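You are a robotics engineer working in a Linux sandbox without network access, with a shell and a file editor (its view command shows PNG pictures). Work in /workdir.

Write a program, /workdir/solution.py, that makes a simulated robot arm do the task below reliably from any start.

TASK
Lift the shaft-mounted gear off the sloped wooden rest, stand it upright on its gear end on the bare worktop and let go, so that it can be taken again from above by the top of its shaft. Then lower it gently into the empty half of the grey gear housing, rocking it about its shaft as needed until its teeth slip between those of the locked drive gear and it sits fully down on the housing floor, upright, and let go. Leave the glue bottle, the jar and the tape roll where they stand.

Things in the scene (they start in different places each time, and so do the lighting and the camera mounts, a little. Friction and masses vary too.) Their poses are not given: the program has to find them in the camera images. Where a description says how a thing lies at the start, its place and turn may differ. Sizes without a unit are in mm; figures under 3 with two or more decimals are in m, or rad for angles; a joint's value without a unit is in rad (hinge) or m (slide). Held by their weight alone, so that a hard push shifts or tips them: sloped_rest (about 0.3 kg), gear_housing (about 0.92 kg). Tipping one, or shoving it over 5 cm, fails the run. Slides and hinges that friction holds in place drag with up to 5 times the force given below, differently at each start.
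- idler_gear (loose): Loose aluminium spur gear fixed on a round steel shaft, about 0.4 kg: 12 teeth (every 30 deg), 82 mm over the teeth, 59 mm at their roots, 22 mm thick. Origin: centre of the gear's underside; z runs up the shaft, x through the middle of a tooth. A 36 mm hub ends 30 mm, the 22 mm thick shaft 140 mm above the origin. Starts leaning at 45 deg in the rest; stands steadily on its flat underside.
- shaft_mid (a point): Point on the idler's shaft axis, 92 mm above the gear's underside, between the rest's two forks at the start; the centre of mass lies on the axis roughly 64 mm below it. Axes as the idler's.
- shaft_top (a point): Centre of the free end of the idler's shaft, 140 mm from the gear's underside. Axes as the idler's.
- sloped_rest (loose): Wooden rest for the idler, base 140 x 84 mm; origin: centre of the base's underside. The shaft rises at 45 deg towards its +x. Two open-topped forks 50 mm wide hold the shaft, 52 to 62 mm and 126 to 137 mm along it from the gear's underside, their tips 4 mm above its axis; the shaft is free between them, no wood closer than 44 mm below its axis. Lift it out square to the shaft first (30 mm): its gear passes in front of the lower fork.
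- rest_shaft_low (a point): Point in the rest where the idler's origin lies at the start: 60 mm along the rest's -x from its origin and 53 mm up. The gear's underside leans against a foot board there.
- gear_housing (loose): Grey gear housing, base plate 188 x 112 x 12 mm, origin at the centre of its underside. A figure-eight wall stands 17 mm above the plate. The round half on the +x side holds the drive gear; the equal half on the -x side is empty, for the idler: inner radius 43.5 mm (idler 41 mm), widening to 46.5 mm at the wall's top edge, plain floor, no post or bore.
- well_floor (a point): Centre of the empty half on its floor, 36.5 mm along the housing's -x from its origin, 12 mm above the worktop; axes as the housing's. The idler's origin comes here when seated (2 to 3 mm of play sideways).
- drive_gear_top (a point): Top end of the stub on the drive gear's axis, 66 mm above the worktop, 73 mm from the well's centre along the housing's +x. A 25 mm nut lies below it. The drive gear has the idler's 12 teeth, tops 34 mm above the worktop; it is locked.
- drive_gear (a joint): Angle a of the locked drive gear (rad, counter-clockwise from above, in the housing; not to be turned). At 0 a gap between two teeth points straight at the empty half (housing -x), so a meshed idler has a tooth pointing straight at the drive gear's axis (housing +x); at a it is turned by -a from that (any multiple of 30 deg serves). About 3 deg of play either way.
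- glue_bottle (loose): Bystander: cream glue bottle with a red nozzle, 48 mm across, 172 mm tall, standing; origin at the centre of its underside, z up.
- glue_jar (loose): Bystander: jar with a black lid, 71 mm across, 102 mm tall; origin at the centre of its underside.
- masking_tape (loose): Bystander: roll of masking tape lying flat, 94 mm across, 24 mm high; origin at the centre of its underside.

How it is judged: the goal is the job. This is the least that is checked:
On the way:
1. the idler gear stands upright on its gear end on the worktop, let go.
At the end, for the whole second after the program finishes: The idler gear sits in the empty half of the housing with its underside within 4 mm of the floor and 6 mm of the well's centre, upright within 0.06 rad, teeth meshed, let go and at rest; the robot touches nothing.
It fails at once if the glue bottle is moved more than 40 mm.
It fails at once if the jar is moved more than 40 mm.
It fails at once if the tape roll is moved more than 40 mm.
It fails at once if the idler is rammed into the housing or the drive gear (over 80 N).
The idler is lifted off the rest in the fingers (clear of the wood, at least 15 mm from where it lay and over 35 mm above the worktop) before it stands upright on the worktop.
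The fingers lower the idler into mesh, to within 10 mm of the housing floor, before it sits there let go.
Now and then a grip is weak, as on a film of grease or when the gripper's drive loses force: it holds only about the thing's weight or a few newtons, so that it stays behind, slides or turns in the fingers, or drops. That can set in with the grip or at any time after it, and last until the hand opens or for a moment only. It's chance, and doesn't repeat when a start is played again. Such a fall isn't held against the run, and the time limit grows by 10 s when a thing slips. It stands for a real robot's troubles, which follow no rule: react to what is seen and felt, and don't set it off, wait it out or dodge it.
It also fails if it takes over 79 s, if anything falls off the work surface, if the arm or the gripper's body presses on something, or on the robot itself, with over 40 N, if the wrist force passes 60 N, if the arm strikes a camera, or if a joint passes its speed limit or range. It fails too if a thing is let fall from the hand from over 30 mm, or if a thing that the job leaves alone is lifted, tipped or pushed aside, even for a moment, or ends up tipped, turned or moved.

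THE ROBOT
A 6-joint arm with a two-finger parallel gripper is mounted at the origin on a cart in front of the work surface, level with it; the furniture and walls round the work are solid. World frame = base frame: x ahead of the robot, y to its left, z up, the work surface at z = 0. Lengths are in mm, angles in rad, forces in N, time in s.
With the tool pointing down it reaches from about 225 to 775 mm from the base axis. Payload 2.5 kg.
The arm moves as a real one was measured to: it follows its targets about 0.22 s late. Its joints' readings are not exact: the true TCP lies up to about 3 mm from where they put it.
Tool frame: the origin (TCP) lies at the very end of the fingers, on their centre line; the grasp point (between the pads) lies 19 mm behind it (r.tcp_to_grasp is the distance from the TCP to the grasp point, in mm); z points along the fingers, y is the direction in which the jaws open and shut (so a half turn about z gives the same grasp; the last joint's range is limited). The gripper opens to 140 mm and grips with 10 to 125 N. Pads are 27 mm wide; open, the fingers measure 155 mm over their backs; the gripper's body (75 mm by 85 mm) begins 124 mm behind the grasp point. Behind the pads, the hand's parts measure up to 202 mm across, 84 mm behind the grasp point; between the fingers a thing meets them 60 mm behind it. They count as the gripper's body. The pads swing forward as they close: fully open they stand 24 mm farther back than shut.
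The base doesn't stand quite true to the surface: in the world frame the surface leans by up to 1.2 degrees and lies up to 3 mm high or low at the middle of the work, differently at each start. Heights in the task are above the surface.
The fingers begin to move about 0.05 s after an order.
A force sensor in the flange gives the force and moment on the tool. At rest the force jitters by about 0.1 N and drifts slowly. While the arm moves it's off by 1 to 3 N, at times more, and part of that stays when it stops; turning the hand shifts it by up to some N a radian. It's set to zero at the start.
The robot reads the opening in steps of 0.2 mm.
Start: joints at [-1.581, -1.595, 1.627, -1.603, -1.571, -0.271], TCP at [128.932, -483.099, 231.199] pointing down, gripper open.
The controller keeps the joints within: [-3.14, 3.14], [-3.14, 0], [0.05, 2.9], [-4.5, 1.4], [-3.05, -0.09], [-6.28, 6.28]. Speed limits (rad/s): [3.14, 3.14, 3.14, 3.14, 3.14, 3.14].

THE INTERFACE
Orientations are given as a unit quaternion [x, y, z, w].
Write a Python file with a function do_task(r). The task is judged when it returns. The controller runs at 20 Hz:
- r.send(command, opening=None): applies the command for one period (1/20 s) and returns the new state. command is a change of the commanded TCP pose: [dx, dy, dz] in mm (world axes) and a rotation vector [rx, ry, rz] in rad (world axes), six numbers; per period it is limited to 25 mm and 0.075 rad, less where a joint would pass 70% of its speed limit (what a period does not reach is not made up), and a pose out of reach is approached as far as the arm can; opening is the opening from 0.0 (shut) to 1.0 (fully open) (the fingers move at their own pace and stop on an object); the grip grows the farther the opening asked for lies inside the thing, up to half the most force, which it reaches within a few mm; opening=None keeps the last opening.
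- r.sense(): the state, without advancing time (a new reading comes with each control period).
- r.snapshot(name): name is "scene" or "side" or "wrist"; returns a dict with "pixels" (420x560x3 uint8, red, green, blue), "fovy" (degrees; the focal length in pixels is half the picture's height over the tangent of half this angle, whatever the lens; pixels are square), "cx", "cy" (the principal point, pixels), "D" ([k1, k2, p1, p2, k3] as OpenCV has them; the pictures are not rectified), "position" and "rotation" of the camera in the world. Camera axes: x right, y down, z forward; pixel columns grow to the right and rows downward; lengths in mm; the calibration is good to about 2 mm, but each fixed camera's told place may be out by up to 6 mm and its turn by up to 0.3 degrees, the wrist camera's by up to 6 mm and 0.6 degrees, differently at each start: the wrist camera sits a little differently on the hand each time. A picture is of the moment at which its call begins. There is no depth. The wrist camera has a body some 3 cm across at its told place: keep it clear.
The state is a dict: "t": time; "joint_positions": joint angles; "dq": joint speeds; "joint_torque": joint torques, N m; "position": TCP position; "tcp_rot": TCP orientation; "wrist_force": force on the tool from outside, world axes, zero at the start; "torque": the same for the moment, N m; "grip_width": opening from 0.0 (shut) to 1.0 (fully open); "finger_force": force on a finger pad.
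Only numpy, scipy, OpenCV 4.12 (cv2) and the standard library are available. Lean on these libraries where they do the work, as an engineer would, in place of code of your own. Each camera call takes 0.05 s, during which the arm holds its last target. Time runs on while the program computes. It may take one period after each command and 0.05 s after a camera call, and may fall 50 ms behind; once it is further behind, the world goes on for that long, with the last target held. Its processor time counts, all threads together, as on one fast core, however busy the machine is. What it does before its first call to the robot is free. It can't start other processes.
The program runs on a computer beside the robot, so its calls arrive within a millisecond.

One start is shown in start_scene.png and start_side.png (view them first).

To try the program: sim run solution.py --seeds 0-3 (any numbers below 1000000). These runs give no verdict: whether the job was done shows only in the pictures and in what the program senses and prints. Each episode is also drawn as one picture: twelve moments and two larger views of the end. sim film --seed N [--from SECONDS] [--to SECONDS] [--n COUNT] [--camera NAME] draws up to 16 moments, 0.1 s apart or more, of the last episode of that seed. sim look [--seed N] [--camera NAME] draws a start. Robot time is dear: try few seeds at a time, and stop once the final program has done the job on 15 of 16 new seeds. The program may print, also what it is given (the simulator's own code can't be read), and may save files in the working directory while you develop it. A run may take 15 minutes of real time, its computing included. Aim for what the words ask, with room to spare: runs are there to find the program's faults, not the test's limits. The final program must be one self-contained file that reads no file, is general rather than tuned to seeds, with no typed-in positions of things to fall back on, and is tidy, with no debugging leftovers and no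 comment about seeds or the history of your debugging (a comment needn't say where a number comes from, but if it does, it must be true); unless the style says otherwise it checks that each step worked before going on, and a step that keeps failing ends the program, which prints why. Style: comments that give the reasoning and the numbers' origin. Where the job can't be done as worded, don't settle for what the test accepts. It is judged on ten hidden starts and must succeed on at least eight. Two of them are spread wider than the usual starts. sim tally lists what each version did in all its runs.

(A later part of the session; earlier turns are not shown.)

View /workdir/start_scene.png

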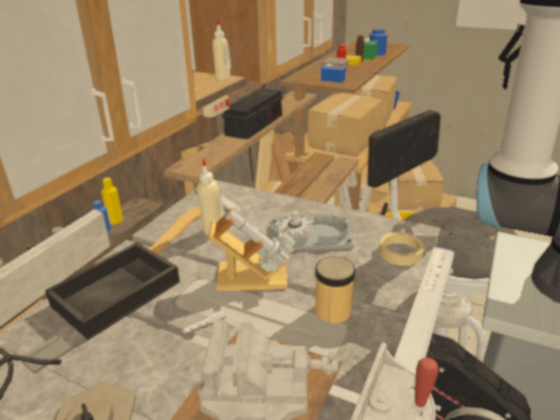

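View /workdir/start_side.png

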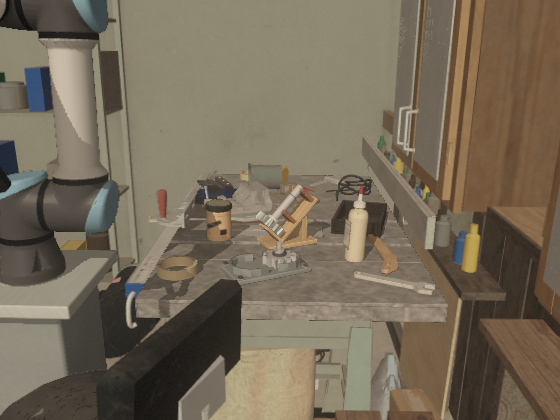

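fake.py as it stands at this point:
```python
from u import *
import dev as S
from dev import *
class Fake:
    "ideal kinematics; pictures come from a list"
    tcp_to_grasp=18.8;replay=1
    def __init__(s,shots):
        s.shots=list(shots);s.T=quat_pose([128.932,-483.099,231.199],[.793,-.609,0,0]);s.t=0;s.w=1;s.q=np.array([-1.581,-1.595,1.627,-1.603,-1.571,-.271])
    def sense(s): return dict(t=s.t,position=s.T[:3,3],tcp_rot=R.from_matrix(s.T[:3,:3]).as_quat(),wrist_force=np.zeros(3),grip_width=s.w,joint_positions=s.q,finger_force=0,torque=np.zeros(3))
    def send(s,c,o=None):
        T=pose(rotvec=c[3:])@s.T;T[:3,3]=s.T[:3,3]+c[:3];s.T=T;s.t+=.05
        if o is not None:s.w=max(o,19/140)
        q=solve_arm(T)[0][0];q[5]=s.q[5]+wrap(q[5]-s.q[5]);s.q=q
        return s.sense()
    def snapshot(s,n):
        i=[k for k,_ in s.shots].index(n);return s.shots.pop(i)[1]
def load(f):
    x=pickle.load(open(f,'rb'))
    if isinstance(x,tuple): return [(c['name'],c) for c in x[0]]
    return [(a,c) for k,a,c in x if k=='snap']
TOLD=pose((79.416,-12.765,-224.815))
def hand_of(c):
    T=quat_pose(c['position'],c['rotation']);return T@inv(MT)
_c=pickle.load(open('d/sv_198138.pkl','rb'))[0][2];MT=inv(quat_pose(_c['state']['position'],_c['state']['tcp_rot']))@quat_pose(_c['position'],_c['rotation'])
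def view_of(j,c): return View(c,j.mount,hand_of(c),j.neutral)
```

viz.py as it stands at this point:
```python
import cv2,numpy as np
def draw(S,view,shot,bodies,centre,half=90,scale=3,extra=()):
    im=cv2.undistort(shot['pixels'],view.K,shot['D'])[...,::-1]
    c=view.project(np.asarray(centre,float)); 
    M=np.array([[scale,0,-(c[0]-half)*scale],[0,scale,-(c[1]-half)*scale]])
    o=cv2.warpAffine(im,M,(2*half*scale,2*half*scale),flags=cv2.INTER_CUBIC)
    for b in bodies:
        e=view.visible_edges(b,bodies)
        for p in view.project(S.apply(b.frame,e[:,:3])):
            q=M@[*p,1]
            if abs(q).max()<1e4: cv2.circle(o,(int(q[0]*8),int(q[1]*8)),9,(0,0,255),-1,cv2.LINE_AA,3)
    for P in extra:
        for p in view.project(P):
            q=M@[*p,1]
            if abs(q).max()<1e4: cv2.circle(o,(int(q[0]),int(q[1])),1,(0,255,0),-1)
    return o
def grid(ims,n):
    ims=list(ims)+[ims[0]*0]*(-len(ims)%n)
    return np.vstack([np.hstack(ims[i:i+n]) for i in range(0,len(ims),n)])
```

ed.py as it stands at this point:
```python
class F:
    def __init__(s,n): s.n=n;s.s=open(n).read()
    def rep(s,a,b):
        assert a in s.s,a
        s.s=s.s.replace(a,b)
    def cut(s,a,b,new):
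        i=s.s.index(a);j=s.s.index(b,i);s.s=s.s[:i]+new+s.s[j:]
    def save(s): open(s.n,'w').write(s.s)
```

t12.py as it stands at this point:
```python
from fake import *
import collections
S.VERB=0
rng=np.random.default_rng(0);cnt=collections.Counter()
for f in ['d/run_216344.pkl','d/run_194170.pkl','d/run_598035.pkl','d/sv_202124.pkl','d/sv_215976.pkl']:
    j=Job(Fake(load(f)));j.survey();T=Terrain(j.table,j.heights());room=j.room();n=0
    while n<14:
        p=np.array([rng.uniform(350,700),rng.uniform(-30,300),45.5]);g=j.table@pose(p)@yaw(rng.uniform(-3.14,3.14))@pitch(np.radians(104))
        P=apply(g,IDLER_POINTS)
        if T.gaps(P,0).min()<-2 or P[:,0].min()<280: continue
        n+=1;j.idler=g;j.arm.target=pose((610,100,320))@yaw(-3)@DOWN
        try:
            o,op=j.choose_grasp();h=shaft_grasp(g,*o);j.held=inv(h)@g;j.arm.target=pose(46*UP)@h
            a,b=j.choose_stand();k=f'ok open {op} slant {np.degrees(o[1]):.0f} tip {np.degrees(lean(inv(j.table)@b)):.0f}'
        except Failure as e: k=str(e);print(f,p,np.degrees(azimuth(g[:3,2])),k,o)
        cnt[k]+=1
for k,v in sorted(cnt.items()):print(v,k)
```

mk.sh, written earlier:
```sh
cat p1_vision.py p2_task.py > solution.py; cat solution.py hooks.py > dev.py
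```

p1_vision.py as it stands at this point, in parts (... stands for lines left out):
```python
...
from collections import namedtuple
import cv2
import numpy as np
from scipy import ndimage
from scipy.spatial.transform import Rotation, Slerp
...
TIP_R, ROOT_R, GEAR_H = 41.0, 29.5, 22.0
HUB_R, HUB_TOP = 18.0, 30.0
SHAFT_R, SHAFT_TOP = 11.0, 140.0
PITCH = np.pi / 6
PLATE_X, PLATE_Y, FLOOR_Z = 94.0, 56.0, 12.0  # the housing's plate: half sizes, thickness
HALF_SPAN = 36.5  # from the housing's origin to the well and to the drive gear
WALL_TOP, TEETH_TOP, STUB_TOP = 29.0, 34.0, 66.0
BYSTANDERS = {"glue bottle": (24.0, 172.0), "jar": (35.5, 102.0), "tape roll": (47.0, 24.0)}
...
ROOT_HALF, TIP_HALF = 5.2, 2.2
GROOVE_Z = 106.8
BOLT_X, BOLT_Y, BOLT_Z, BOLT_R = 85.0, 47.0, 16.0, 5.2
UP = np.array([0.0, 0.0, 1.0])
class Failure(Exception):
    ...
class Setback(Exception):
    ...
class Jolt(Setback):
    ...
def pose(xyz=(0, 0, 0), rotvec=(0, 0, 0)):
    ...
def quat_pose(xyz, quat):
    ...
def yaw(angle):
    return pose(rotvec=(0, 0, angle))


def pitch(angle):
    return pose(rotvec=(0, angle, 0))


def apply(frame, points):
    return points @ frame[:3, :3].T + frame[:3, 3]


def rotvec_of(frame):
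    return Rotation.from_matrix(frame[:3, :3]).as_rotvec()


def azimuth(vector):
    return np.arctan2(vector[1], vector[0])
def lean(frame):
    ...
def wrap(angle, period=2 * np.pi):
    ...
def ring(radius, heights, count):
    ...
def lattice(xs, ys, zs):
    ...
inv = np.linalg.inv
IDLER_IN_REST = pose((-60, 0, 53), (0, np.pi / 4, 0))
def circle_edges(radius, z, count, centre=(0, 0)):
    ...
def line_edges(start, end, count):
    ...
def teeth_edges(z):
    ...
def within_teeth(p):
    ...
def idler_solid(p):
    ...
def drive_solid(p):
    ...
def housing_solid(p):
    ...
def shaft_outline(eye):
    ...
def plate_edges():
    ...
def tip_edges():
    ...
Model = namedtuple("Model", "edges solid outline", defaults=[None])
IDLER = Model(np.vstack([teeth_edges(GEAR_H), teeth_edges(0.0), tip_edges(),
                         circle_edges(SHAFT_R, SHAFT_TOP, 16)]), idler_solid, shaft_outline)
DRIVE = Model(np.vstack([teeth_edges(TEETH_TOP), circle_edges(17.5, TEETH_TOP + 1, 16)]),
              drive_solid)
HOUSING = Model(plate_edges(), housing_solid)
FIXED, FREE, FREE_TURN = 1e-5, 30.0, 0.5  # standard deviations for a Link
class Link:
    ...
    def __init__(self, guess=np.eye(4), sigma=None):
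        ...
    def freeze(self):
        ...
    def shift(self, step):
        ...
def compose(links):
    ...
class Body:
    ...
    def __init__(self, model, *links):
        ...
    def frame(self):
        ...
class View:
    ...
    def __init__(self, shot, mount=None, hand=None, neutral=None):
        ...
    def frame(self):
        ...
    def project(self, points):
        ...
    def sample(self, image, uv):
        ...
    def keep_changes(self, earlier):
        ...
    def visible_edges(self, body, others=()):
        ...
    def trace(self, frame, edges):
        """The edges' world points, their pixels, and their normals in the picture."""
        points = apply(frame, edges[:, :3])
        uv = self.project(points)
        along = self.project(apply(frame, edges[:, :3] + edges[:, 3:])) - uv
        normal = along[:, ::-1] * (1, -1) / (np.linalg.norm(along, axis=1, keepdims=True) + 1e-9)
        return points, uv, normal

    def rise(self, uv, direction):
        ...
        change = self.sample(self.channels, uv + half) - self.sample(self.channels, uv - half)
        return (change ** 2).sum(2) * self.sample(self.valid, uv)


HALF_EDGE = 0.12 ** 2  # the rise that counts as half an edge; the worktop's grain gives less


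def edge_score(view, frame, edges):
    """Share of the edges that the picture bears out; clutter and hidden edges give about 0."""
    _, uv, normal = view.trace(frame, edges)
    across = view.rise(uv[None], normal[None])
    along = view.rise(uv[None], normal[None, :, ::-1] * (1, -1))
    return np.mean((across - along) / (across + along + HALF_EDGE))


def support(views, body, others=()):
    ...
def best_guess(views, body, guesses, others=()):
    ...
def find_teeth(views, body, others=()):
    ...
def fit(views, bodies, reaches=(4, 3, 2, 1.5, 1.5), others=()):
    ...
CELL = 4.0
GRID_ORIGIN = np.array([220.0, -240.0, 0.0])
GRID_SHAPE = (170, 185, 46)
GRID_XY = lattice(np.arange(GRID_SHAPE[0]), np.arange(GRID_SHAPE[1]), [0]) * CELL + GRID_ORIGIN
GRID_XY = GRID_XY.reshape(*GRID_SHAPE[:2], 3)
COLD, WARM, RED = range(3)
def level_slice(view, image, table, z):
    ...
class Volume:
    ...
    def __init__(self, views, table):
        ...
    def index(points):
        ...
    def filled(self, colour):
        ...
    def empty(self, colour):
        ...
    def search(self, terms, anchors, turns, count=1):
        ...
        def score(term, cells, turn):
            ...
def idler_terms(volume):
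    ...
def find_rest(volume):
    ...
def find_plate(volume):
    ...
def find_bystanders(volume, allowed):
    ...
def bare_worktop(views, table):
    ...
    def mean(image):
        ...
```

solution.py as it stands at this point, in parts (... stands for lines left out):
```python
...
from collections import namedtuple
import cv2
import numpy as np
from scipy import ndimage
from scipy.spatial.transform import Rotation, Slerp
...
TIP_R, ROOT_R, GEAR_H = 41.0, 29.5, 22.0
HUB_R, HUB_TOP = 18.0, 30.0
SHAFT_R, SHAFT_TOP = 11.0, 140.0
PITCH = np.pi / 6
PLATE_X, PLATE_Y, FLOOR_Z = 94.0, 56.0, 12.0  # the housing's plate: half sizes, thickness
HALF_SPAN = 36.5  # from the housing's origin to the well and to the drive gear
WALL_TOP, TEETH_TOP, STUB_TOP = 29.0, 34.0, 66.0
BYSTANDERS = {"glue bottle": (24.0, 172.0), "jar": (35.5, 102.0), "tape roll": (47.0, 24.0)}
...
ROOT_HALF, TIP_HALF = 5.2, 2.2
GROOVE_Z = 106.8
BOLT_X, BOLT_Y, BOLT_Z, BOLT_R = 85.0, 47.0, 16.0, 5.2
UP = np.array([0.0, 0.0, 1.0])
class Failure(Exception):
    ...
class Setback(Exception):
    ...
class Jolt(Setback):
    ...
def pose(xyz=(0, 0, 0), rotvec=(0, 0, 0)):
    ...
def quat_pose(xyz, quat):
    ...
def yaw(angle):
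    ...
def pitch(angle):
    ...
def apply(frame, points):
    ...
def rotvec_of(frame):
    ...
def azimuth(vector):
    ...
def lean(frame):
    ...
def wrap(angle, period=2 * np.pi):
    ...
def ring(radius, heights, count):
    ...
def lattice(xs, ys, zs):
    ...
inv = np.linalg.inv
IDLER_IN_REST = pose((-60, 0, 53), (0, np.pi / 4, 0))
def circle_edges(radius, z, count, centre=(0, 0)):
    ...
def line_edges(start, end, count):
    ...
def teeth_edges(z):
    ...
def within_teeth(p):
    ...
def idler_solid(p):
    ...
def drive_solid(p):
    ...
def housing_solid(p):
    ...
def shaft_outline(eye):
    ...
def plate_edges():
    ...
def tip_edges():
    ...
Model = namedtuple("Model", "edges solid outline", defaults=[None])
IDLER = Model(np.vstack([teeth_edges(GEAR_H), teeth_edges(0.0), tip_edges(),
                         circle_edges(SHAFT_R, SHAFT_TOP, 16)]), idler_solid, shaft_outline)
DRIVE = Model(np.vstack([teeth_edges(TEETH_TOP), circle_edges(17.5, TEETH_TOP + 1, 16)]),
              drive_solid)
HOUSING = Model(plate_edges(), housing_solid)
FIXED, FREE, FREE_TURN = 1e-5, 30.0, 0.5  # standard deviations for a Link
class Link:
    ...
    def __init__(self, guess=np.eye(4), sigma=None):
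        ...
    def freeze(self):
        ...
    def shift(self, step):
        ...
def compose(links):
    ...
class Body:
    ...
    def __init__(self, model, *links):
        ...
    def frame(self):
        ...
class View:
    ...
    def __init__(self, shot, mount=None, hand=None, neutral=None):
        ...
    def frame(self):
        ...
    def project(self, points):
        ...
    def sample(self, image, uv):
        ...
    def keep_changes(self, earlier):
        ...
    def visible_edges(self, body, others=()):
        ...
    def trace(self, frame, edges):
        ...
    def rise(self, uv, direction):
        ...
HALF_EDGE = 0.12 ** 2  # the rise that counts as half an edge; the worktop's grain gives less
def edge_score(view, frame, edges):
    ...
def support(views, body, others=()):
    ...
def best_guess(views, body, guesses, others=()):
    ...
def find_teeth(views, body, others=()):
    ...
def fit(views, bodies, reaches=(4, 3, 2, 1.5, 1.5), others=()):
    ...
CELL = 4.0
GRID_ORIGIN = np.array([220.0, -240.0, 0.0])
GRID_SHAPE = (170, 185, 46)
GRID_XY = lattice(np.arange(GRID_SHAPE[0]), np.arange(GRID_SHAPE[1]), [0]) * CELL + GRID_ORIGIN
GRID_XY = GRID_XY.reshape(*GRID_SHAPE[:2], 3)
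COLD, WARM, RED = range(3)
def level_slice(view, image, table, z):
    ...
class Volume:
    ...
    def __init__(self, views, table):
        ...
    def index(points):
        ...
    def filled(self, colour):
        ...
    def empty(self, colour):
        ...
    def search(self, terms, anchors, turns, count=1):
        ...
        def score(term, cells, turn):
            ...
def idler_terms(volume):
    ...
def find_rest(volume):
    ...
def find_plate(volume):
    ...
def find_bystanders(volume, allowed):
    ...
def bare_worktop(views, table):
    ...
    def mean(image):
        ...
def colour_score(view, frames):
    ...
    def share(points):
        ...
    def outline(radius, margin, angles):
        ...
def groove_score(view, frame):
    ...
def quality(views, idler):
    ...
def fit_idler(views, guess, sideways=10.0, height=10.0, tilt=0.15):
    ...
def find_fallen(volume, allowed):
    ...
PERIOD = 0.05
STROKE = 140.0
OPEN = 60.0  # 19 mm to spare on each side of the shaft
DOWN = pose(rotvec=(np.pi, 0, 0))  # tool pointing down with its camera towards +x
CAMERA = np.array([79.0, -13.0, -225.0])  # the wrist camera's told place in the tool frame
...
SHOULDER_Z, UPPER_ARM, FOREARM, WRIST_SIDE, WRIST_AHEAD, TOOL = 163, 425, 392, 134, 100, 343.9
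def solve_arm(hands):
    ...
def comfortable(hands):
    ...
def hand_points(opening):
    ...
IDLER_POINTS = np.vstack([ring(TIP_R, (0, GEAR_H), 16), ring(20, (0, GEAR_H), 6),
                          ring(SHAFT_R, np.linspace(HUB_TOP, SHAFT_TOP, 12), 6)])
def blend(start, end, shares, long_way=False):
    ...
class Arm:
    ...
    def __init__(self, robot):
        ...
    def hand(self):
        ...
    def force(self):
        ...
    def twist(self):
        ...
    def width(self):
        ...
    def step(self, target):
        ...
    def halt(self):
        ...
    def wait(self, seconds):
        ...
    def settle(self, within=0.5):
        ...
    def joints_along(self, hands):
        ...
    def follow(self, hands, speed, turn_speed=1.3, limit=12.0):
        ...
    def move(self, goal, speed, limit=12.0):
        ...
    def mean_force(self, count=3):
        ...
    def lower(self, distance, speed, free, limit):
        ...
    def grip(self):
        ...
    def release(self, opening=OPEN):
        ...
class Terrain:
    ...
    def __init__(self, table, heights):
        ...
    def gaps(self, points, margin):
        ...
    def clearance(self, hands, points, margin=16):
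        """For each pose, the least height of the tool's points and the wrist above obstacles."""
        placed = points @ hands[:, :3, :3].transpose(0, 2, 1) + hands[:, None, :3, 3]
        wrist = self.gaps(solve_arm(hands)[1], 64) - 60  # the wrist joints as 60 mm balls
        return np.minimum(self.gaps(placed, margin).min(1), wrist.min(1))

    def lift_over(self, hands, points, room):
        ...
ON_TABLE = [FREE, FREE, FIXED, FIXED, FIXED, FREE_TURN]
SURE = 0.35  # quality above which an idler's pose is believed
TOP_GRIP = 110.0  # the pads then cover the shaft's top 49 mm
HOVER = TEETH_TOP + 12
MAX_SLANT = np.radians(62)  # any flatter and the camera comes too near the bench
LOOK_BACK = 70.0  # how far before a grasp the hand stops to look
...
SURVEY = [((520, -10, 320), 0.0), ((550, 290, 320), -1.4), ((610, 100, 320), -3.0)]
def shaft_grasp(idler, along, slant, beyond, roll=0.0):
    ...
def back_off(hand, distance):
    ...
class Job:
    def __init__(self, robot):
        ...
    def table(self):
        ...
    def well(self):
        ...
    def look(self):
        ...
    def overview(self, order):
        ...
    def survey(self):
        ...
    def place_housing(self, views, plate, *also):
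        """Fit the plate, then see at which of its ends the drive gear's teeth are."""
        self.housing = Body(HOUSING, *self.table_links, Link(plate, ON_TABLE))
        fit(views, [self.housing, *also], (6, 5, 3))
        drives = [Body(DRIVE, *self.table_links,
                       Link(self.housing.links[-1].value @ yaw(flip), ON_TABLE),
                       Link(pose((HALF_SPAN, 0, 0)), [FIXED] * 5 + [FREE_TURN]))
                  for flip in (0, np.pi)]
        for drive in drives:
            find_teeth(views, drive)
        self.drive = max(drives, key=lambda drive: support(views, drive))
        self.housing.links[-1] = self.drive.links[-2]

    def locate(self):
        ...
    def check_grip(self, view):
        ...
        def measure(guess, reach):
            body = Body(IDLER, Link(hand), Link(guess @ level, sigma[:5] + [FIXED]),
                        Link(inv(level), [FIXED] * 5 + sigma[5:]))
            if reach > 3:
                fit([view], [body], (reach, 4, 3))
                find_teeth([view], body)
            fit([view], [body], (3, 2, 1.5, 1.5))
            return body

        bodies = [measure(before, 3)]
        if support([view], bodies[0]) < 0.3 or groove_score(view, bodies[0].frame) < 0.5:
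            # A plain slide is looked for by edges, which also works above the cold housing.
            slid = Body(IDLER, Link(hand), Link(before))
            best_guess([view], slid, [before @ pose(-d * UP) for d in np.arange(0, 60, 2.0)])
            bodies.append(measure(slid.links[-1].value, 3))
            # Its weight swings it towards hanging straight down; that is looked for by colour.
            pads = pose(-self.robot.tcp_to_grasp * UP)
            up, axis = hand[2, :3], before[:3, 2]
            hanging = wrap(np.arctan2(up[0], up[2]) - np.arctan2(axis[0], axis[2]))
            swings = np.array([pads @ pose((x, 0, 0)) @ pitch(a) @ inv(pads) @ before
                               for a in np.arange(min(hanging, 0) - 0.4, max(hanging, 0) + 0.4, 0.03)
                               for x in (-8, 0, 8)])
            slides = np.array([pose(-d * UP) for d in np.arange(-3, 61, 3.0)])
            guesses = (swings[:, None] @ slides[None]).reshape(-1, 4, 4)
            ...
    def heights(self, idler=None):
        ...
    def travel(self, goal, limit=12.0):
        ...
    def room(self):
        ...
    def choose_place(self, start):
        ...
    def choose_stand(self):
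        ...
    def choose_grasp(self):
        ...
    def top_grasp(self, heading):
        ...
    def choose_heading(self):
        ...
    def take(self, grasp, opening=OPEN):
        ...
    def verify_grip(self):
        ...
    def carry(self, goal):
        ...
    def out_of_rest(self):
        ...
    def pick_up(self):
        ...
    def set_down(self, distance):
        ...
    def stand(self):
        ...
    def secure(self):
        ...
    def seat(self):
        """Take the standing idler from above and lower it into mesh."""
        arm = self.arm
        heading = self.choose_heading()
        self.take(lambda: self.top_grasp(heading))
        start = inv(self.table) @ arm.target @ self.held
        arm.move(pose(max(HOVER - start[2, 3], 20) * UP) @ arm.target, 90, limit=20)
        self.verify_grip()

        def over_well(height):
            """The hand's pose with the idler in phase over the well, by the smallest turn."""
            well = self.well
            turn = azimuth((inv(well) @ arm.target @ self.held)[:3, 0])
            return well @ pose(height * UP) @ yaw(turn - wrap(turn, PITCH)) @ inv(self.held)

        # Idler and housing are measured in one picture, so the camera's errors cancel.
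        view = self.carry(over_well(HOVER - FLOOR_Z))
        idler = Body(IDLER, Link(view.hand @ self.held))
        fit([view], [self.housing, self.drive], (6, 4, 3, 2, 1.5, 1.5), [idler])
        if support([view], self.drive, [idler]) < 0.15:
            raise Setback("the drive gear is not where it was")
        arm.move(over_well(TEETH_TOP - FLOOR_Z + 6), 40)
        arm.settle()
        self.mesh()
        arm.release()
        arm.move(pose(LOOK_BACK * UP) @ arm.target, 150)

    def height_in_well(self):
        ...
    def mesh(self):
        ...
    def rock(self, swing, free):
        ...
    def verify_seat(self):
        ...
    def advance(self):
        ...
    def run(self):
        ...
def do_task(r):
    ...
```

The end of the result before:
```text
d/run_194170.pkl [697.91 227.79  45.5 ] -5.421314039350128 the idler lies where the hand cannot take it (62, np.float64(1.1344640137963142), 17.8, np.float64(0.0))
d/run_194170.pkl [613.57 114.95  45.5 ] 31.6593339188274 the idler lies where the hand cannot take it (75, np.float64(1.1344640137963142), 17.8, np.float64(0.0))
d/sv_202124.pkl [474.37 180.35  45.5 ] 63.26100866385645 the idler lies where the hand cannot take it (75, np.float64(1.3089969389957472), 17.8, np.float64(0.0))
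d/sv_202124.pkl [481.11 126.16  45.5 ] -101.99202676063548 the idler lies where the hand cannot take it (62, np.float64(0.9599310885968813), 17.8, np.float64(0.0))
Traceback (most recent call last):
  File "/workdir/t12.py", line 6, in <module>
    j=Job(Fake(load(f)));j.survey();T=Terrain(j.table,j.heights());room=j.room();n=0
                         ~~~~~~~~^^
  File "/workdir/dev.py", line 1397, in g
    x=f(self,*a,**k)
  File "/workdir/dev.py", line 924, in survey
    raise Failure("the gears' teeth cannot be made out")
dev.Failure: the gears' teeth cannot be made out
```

```bash
cd /workdir; wc -l p1_vision.py p2_task.py hooks.py; grep -n "def \|^class " p2_task.py | awk -F'[ (]+' '{print $3}' | sort | uniq -d; cat > t13.py <<'E'
from fake import *
import viz
S.VERB=0
j=Job(Fake(load('d/sv_215976.pkl')))
try: j.survey()
except Failure as e: print(e)
V=j.first_views;vol=Volume(V,np.eye(4));print(find_rest(vol),find_plate(vol),j.rest.value,j.mount.offset,support(V[:3],j.drive))
sh=[c for n,c in load('d/sv_215976.pkl') if n=='wrist']
b=Body(IDLER,Link(j.table@j.rest.value@IDLER_IN_REST))
ims=[viz.draw(S,v,c,[j.housing,j.drive,b],(500,150,30),half=140,scale=2) for v,c in zip(V,sh)]
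ims+=[cv2.cvtColor((v.cold*255).astype('u1'),8) for v in V[:3]]
cv2.imwrite('m.png',np.vstack([np.hstack(ims[:3]),np.hstack(ims[3:])]))
E
python3 t13.py
```

View /workdir/m.png

```text
  537 p1_vision.py
  841 p2_task.py
   70 hooks.py
 1448 total

__init__
hands):
view,
views,
the gears' teeth cannot be made out
(array([[  0.77,   0.64,  -0.  , 480.  ],
       [ -0.64,   0.77,   0.  ,  78.43],
       [ -0.  ,   0.  ,   1.  ,  -0.  ],
       [  0.  ,   0.  ,   0.  ,   1.  ]]), np.float32(0.8094716)) (array([[ -0.97,  -0.26,   0.  , 532.  ],
       [  0.26,  -0.97,   0.  , 252.  ],
       [  0.  ,   0.  ,   1.  ,   0.  ],
       [  0.  ,   0.  ,   0.  ,   1.  ]]), np.float32(0.7661109)) [[  0.72   0.69  -0.   476.1 ]
 [ -0.69   0.72   0.    78.16]
 [  0.    -0.     1.    -0.  ]
 [  0.     0.     0.     1.  ]] [-2.66  5.25  1.18  0.    0.   -0.01] 0.19155414
```

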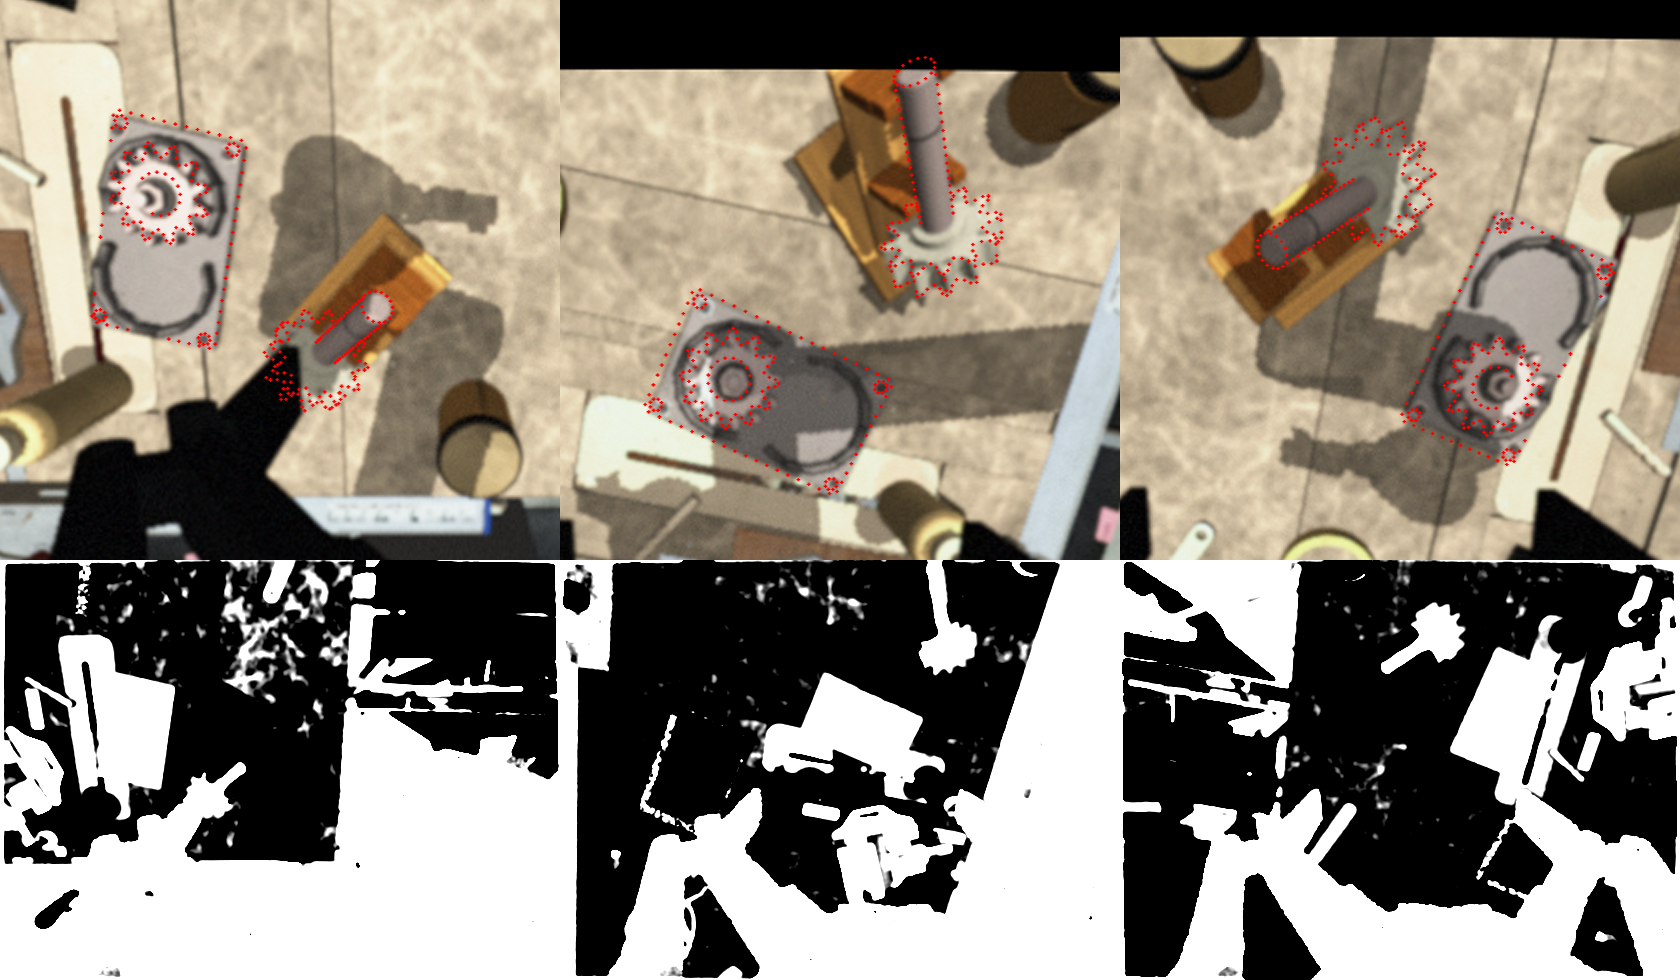

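```bash
cd /workdir; python3 - <<'E'
from ed import F
f=F('p1_vision.py')
f.rep('''def apply(frame, points):
    return points @ frame[:3, :3].T + frame[:3, 3]
''','''def apply(frame, points):
    """Points carried by a frame, or by each of a stack of frames."""
    shift = frame[:3, 3] if frame.ndim == 2 else frame[:, None, :3, 3]
    return points @ frame[..., :3, :3].swapaxes(-1, -2) + shift
''')
f.rep("along[:, ::-1] * (1, -1) / (np.linalg.norm(along, axis=1, keepdims=True) + 1e-9)","along[..., ::-1] * (1, -1) / (np.linalg.norm(along, axis=-1, keepdims=True) + 1e-9)")
f.cut("def edge_score","def fit(",'''def edge_score(view, frames, edges):
    """For each pose, the share of the edges borne out; clutter and hidden edges give about 0."""
    _, uv, normal = view.trace(frames, edges)
    across, along = view.rise(uv, normal), view.rise(uv, normal[..., ::-1] * (1, -1))
    return ((across - along) / (across + along + HALF_EDGE)).mean(1)


def supports(views, body, moves, others=()):
    """Edge scores over the views, for the body shifted by each of the moves."""
    frames = body.frame @ np.array(moves)
    return np.mean([edge_score(v, frames, v.visible_edges(body, others)) for v in views], 0)


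def support(views, body, others=()):
    return supports(views, body, [np.eye(4)], others)[0]


TOOTH_TURNS = np.array([yaw(a) for a in np.arange(-6, 6) * PITCH / 12])
NUDGES = np.array([pose(p) for p in lattice(*[np.linspace(-3, 3, 5)] * 2, [0])])


def find_teeth(views, body, others=()):
    """Turn a gear until its teeth lie on those in the pictures; its centre may be 3 mm off."""
    moves = (NUDGES[:, None] @ TOOTH_TURNS).reshape(-1, 4, 4)
    scores = sum(supports([v], body, moves, others).reshape(len(NUDGES), -1).max(0) for v in views)
    link = body.links[-1]
    link.guess = link.value = link.value @ TOOTH_TURNS[np.argmax(scores)]
    link.offset = np.zeros(6)


''')
f.save()
f=F('p2_task.py')
f.rep('''            slid = Body(IDLER, Link(hand), Link(before))
            best_guess([view], slid, [before @ pose(-d * UP) for d in np.arange(0, 60, 2.0)])
            bodies.append(measure(slid.links[-1].value, 3))
''','''            slides = np.array([pose(-d * UP) for d in np.arange(-24, 61, 2.0)])
            scores = supports([view], Body(IDLER, Link(hand @ before)), slides)
            bodies.append(measure(before @ slides[np.argmax(scores)], 3))
''')
f.rep('''            slides = np.array([pose(-d * UP) for d in np.arange(-3, 61, 3.0)])
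            guesses = (swings[:, None] @ slides[None])''','''            guesses = (swings[:, None] @ slides[10::2])''')
f.rep("        placed = points @ hands[:, :3, :3].transpose(0, 2, 1) + hands[:, None, :3, 3]\n","")
f.rep("self.gaps(placed, margin)","self.gaps(apply(hands, points), margin)")
f.rep("[self.housing, *also], (6, 5, 3))","[self.housing, *also], (7, 6, 5, 4, 3))")
f.rep("        self.drive = max(drives, key=lambda drive: support(views, drive))","        self.drive = max(drives, key=lambda drive: supports(views, drive, NUDGES).max())")
f.rep("        fit([view], [self.housing, self.drive], (6, 4, 3, 2, 1.5, 1.5), [idler])\n","""        fit([view], [self.housing, self.drive], (6, 4, 3), [idler])
        find_teeth([view], self.drive, [idler])
        fit([view], [self.housing, self.drive], (2, 1.5, 1.5), [idler])
""")
f.save()
E
sh mk.sh; cat > t14.py <<'E'
from fake import *
import sys,multiprocessing as mp
S.VERB=0
def pert(sh,rng):
    out=[];gain=rng.uniform(.7,1.2)*np.exp(rng.normal(0,.04,3));M=pose(rng.uniform(-3,3,3),rng.uniform(-.005,.005,3))
    for n,c in sh[:5]:
        c=dict(c);c['pixels']=(c['pixels']*gain+rng.normal(0,1.5,c['pixels'].shape)).clip(0,255).astype('u1')
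        T=quat_pose(c['position'],c['rotation'])@(M if n=='wrist' else pose(rng.uniform(-2,2,3),rng.uniform(-.002,.002,3)))
        c['position']=T[:3,3];c['rotation']=R.from_matrix(T[:3,:3]).as_quat();out.append((n,c))
    return out,gain
def one(f):
    sh=load(f);rng=np.random.default_rng(1);o=[]
    for k in range(int(sys.argv[1])):
        s,g=pert(sh,rng) if k else (sh,np.ones(3))
        j=Job(Fake(s))
        try:
            j.survey();x=np.r_[j.idler[:2,3],j.well[:2,3],np.degrees(azimuth(j.well[:3,0])),np.concatenate(list(j.bystanders.values()))]
            if not k: x0=x
            d=x-x0;d[4]=wrap(d[4],30)
            h=shaft_grasp(j.idler,92,np.pi/4,19);j.arm.target=pose((0,0,45))@h;j.held=inv(h)@j.idler;st=j.choose_stand()[0]
            V=j.first_views[:3];q=quality(V,Body(IDLER,Link(j.idler)));sd=support(V,j.drive)
            bad=abs(d[:4]).max()>2.5 or abs(d[4])>1.5 or abs(d[5:]).max()>9 or sd<.3 or q<.5
            if bad or not k: o.append(f"{f} {k} {'BAD' if bad else ''} g {g} d {d} q {q:.2f} drive {sd:.2f} stand {st[:2,3]} bare {j.bare.mean():.2f}")
        except Failure as e: o.append(f'{f} {k} g {g} FAIL {e}')
    return '\n'.join(o)
if __name__=='__main__':
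    for r in mp.Pool(4).imap(one,sorted(glob.glob(sys.argv[2]))): print(r)
E
OPENBLAS_NUM_THREADS=1 python3 t14.py 8 'd/[sr]*_*.pkl'; OPENBLAS_NUM_THREADS=1 python3 t12.py
```

```text
d/run_194170.pkl 0  g [1. 1. 1.] d [0. 0. 0. 0. 0. 0. 0. 0. 0. 0. 0.] q 0.63 drive 0.70 stand [468. 112.] bare 0.39
d/run_209060.pkl 0  g [1. 1. 1.] d [0. 0. 0. 0. 0. 0. 0. 0. 0. 0. 0.] q 0.57 drive 0.55 stand [340.  88.] bare 0.42
d/run_216344.pkl 0  g [1. 1. 1.] d [0. 0. 0. 0. 0. 0. 0. 0. 0. 0. 0.] q 0.71 drive 0.52 stand [516. 192.] bare 0.40
d/run_598032.pkl 0  g [1. 1. 1.] d [0. 0. 0. 0. 0. 0. 0. 0. 0. 0. 0.] q 0.77 drive 0.60 stand [460. 104.] bare 0.44
d/run_598032.pkl 3 BAD g [0.8  0.75 0.79] d [  -0.11   -0.05    0.24   -0.02   -0.07  -40.   -264.      0.      4.     -4.      4.  ] q 0.77 drive 0.59 stand [460.01 104.  ] bare 0.44
d/run_598032.pkl 5 BAD g [1.12 1.12 1.17] d [  -0.05   -0.05    0.17    0.18   -0.15  -40.   -264.      0.      4.     -4.      0.  ] q 0.77 drive 0.60 stand [460.01 104.  ] bare 0.45
d/run_598035.pkl 0  g [1. 1. 1.] d [0. 0. 0. 0. 0. 0. 0. 0. 0. 0. 0.] q 0.57 drive 0.55 stand [340.  88.] bare 0.42
d/run_598037.pkl 0  g [1. 1. 1.] d [0. 0. 0. 0. 0. 0. 0. 0. 0. 0. 0.] q 0.79 drive 0.73 stand [595.99  48.  ] bare 0.44
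d/run_598037.pkl 3 g [0.8  0.75 0.79] FAIL there is no bare worktop to stand the idler on
d/run_598039.pkl 0  g [1. 1. 1.] d [0. 0. 0. 0. 0. 0. 0. 0. 0. 0. 0.] q 0.67 drive 0.60 stand [516. 152.] bare 0.37
d/run_598039.pkl 1 BAD g [0.99 0.97 0.91] d [-0.24 -0.24  0.1   0.03  0.04  4.    0.   12.    4.    4.    0.  ] q 0.67 drive 0.60 stand [508. 152.] bare 0.37
d/run_598039.pkl 4 BAD g [0.87 0.85 0.88] d [-0.32 -0.02  0.11 -0.11  0.25 -4.    0.   16.    4.    0.    0.  ] q 0.68 drive 0.60 stand [516. 152.] bare 0.37
d/run_598041.pkl 0  g [1. 1. 1.] d [0. 0. 0. 0. 0. 0. 0. 0. 0. 0. 0.] q 0.82 drive 0.60 stand [612.  88.] bare 0.36
d/run_598041.pkl 3 BAD g [0.8  0.75 0.79] d [ 2.58 -2.14  0.03 -0.4  -0.18  0.   -4.   -4.    0.    0.    0.  ] q 0.70 drive 0.61 stand [572. 128.] bare 0.34
d/run_598041.pkl 4 g [0.87 0.85 0.88] FAIL the gears' teeth cannot be made out
d/run_598041.pkl 7 g [1.22 1.21 1.2 ] FAIL there is no bare worktop to stand the idler on
d/sv_191576.pkl 0  g [1. 1. 1.] d [0. 0. 0. 0. 0. 0. 0. 0. 0. 0. 0.] q 0.80 drive 0.73 stand [595.99  48.  ] bare 0.43
d/sv_191576.pkl 4 g [1.06 1.12 1.11] FAIL there is no bare worktop to stand the idler on
d/sv_191576.pkl 7 g [1.17 1.1  1.09] FAIL the gears' teeth cannot be made out
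d/sv_198138.pkl 0  g [1. 1. 1.] d [0. 0. 0. 0. 0. 0. 0. 0. 0. 0. 0.] q 0.68 drive 0.59 stand [516. 152.] bare 0.35
d/sv_198138.pkl 3 BAD g [0.85 0.94 0.87] d [-0.13  0.06  0.12 -0.07  0.23  0.    4.   12.    8.    0.    4.  ] q 0.68 drive 0.58 stand [508. 152.] bare 0.35
d/sv_202124.pkl 0  g [1. 1. 1.] d [0. 0. 0. 0. 0. 0. 0. 0. 0. 0. 0.] q 0.73 drive 0.46 stand [476. 160.] bare 0.35
d/sv_209198.pkl 0  g [1. 1. 1.] d [0. 0. 0. 0. 0. 0. 0. 0. 0. 0. 0.] q 0.56 drive 0.51 stand [436.  96.] bare 0.40
d/sv_209198.pkl 2 BAD g [1.   1.04 1.04] d [-0.06  0.14  0.03 -0.1  -0.09  0.   -4.   12.    0.    0.    0.  ] q 0.56 drive 0.51 stand [492.  32.] bare 0.40
d/sv_209198.pkl 5 BAD g [0.91 0.9  0.91] d [-0.31  0.05  0.09  0.13 -0.23 -4.    0.   12.    0.    4.    0.  ] q 0.56 drive 0.50 stand [428. 104.] bare 0.40
d/sv_215976.pkl 0  g [1. 1. 1.] d [0. 0. 0. 0. 0. 0. 0. 0. 0. 0. 0.] q 0.80 drive 0.62 stand [580. 128.] bare 0.34
d/sv_215976.pkl 4 g [1.06 1.12 1.11] FAIL the gears' teeth cannot be made out
d/sv_215976.pkl 5 g [0.91 0.9  0.91] FAIL there is no bare worktop to stand the idler on
d/sv_215976.pkl 7 BAD g [1.17 1.1  1.09] d [   0.13    0.08   -0.25   -0.31    0.07   -4.      4.     -4.      0.   -336.    208.  ] q 0.79 drive 0.62 stand [572. 128.] bare 0.32
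d/sv_217444.pkl 0  g [1. 1. 1.] d [0. 0. 0. 0. 0. 0. 0. 0. 0. 0. 0.] q 0.82 drive 0.42 stand [404. 136.] bare 0.39
d/run_194170.pkl [697.91 227.79  45.5 ] -5.409209396634027 the idler lies where the hand cannot take it (62, np.float64(1.1344640137963142), 17.8, np.float64(0.0))
d/run_194170.pkl [613.57 114.95  45.5 ] 31.669838111614606 the idler lies where the hand cannot take it (75, np.float64(1.1344640137963142), 17.8, np.float64(0.0))
d/sv_202124.pkl [474.37 180.35  45.5 ] 63.26608753519367 the idler lies where the hand cannot take it (75, np.float64(1.3089969389957472), 17.8, np.float64(0.0))
d/sv_202124.pkl [481.11 126.16  45.5 ] -101.9816105705797 the idler lies where the hand cannot take it (62, np.float64(0.9599310885968813), 17.8, np.float64(0.0))
d/sv_215976.pkl [353.29  66.61  45.5 ] -35.715410922399386 the idler lies where the hand cannot take it (62, np.float64(0.9599310885968813), 17.8, np.float64(0.0))
2 ok open 34.0 slant 65 tip 3
1 ok open 34.0 slant 75 tip 13
2 ok open 34.0 slant 95 tip 33
3 ok open 40.0 slant 55 tip 0
3 ok open 40.0 slant 65 tip 3
1 ok open 40.0 slant 75 tip 13
3 ok open 40.0 slant 95 tip 33
15 ok open 60.0 slant 55 tip 0
11 ok open 60.0 slant 65 tip 3
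13 ok open 60.0 slant 75 tip 13
6 ok open 60.0 slant 85 tip 23
5 ok open 60.0 slant 95 tip 33
5 the idler lies where the hand cannot take it
```

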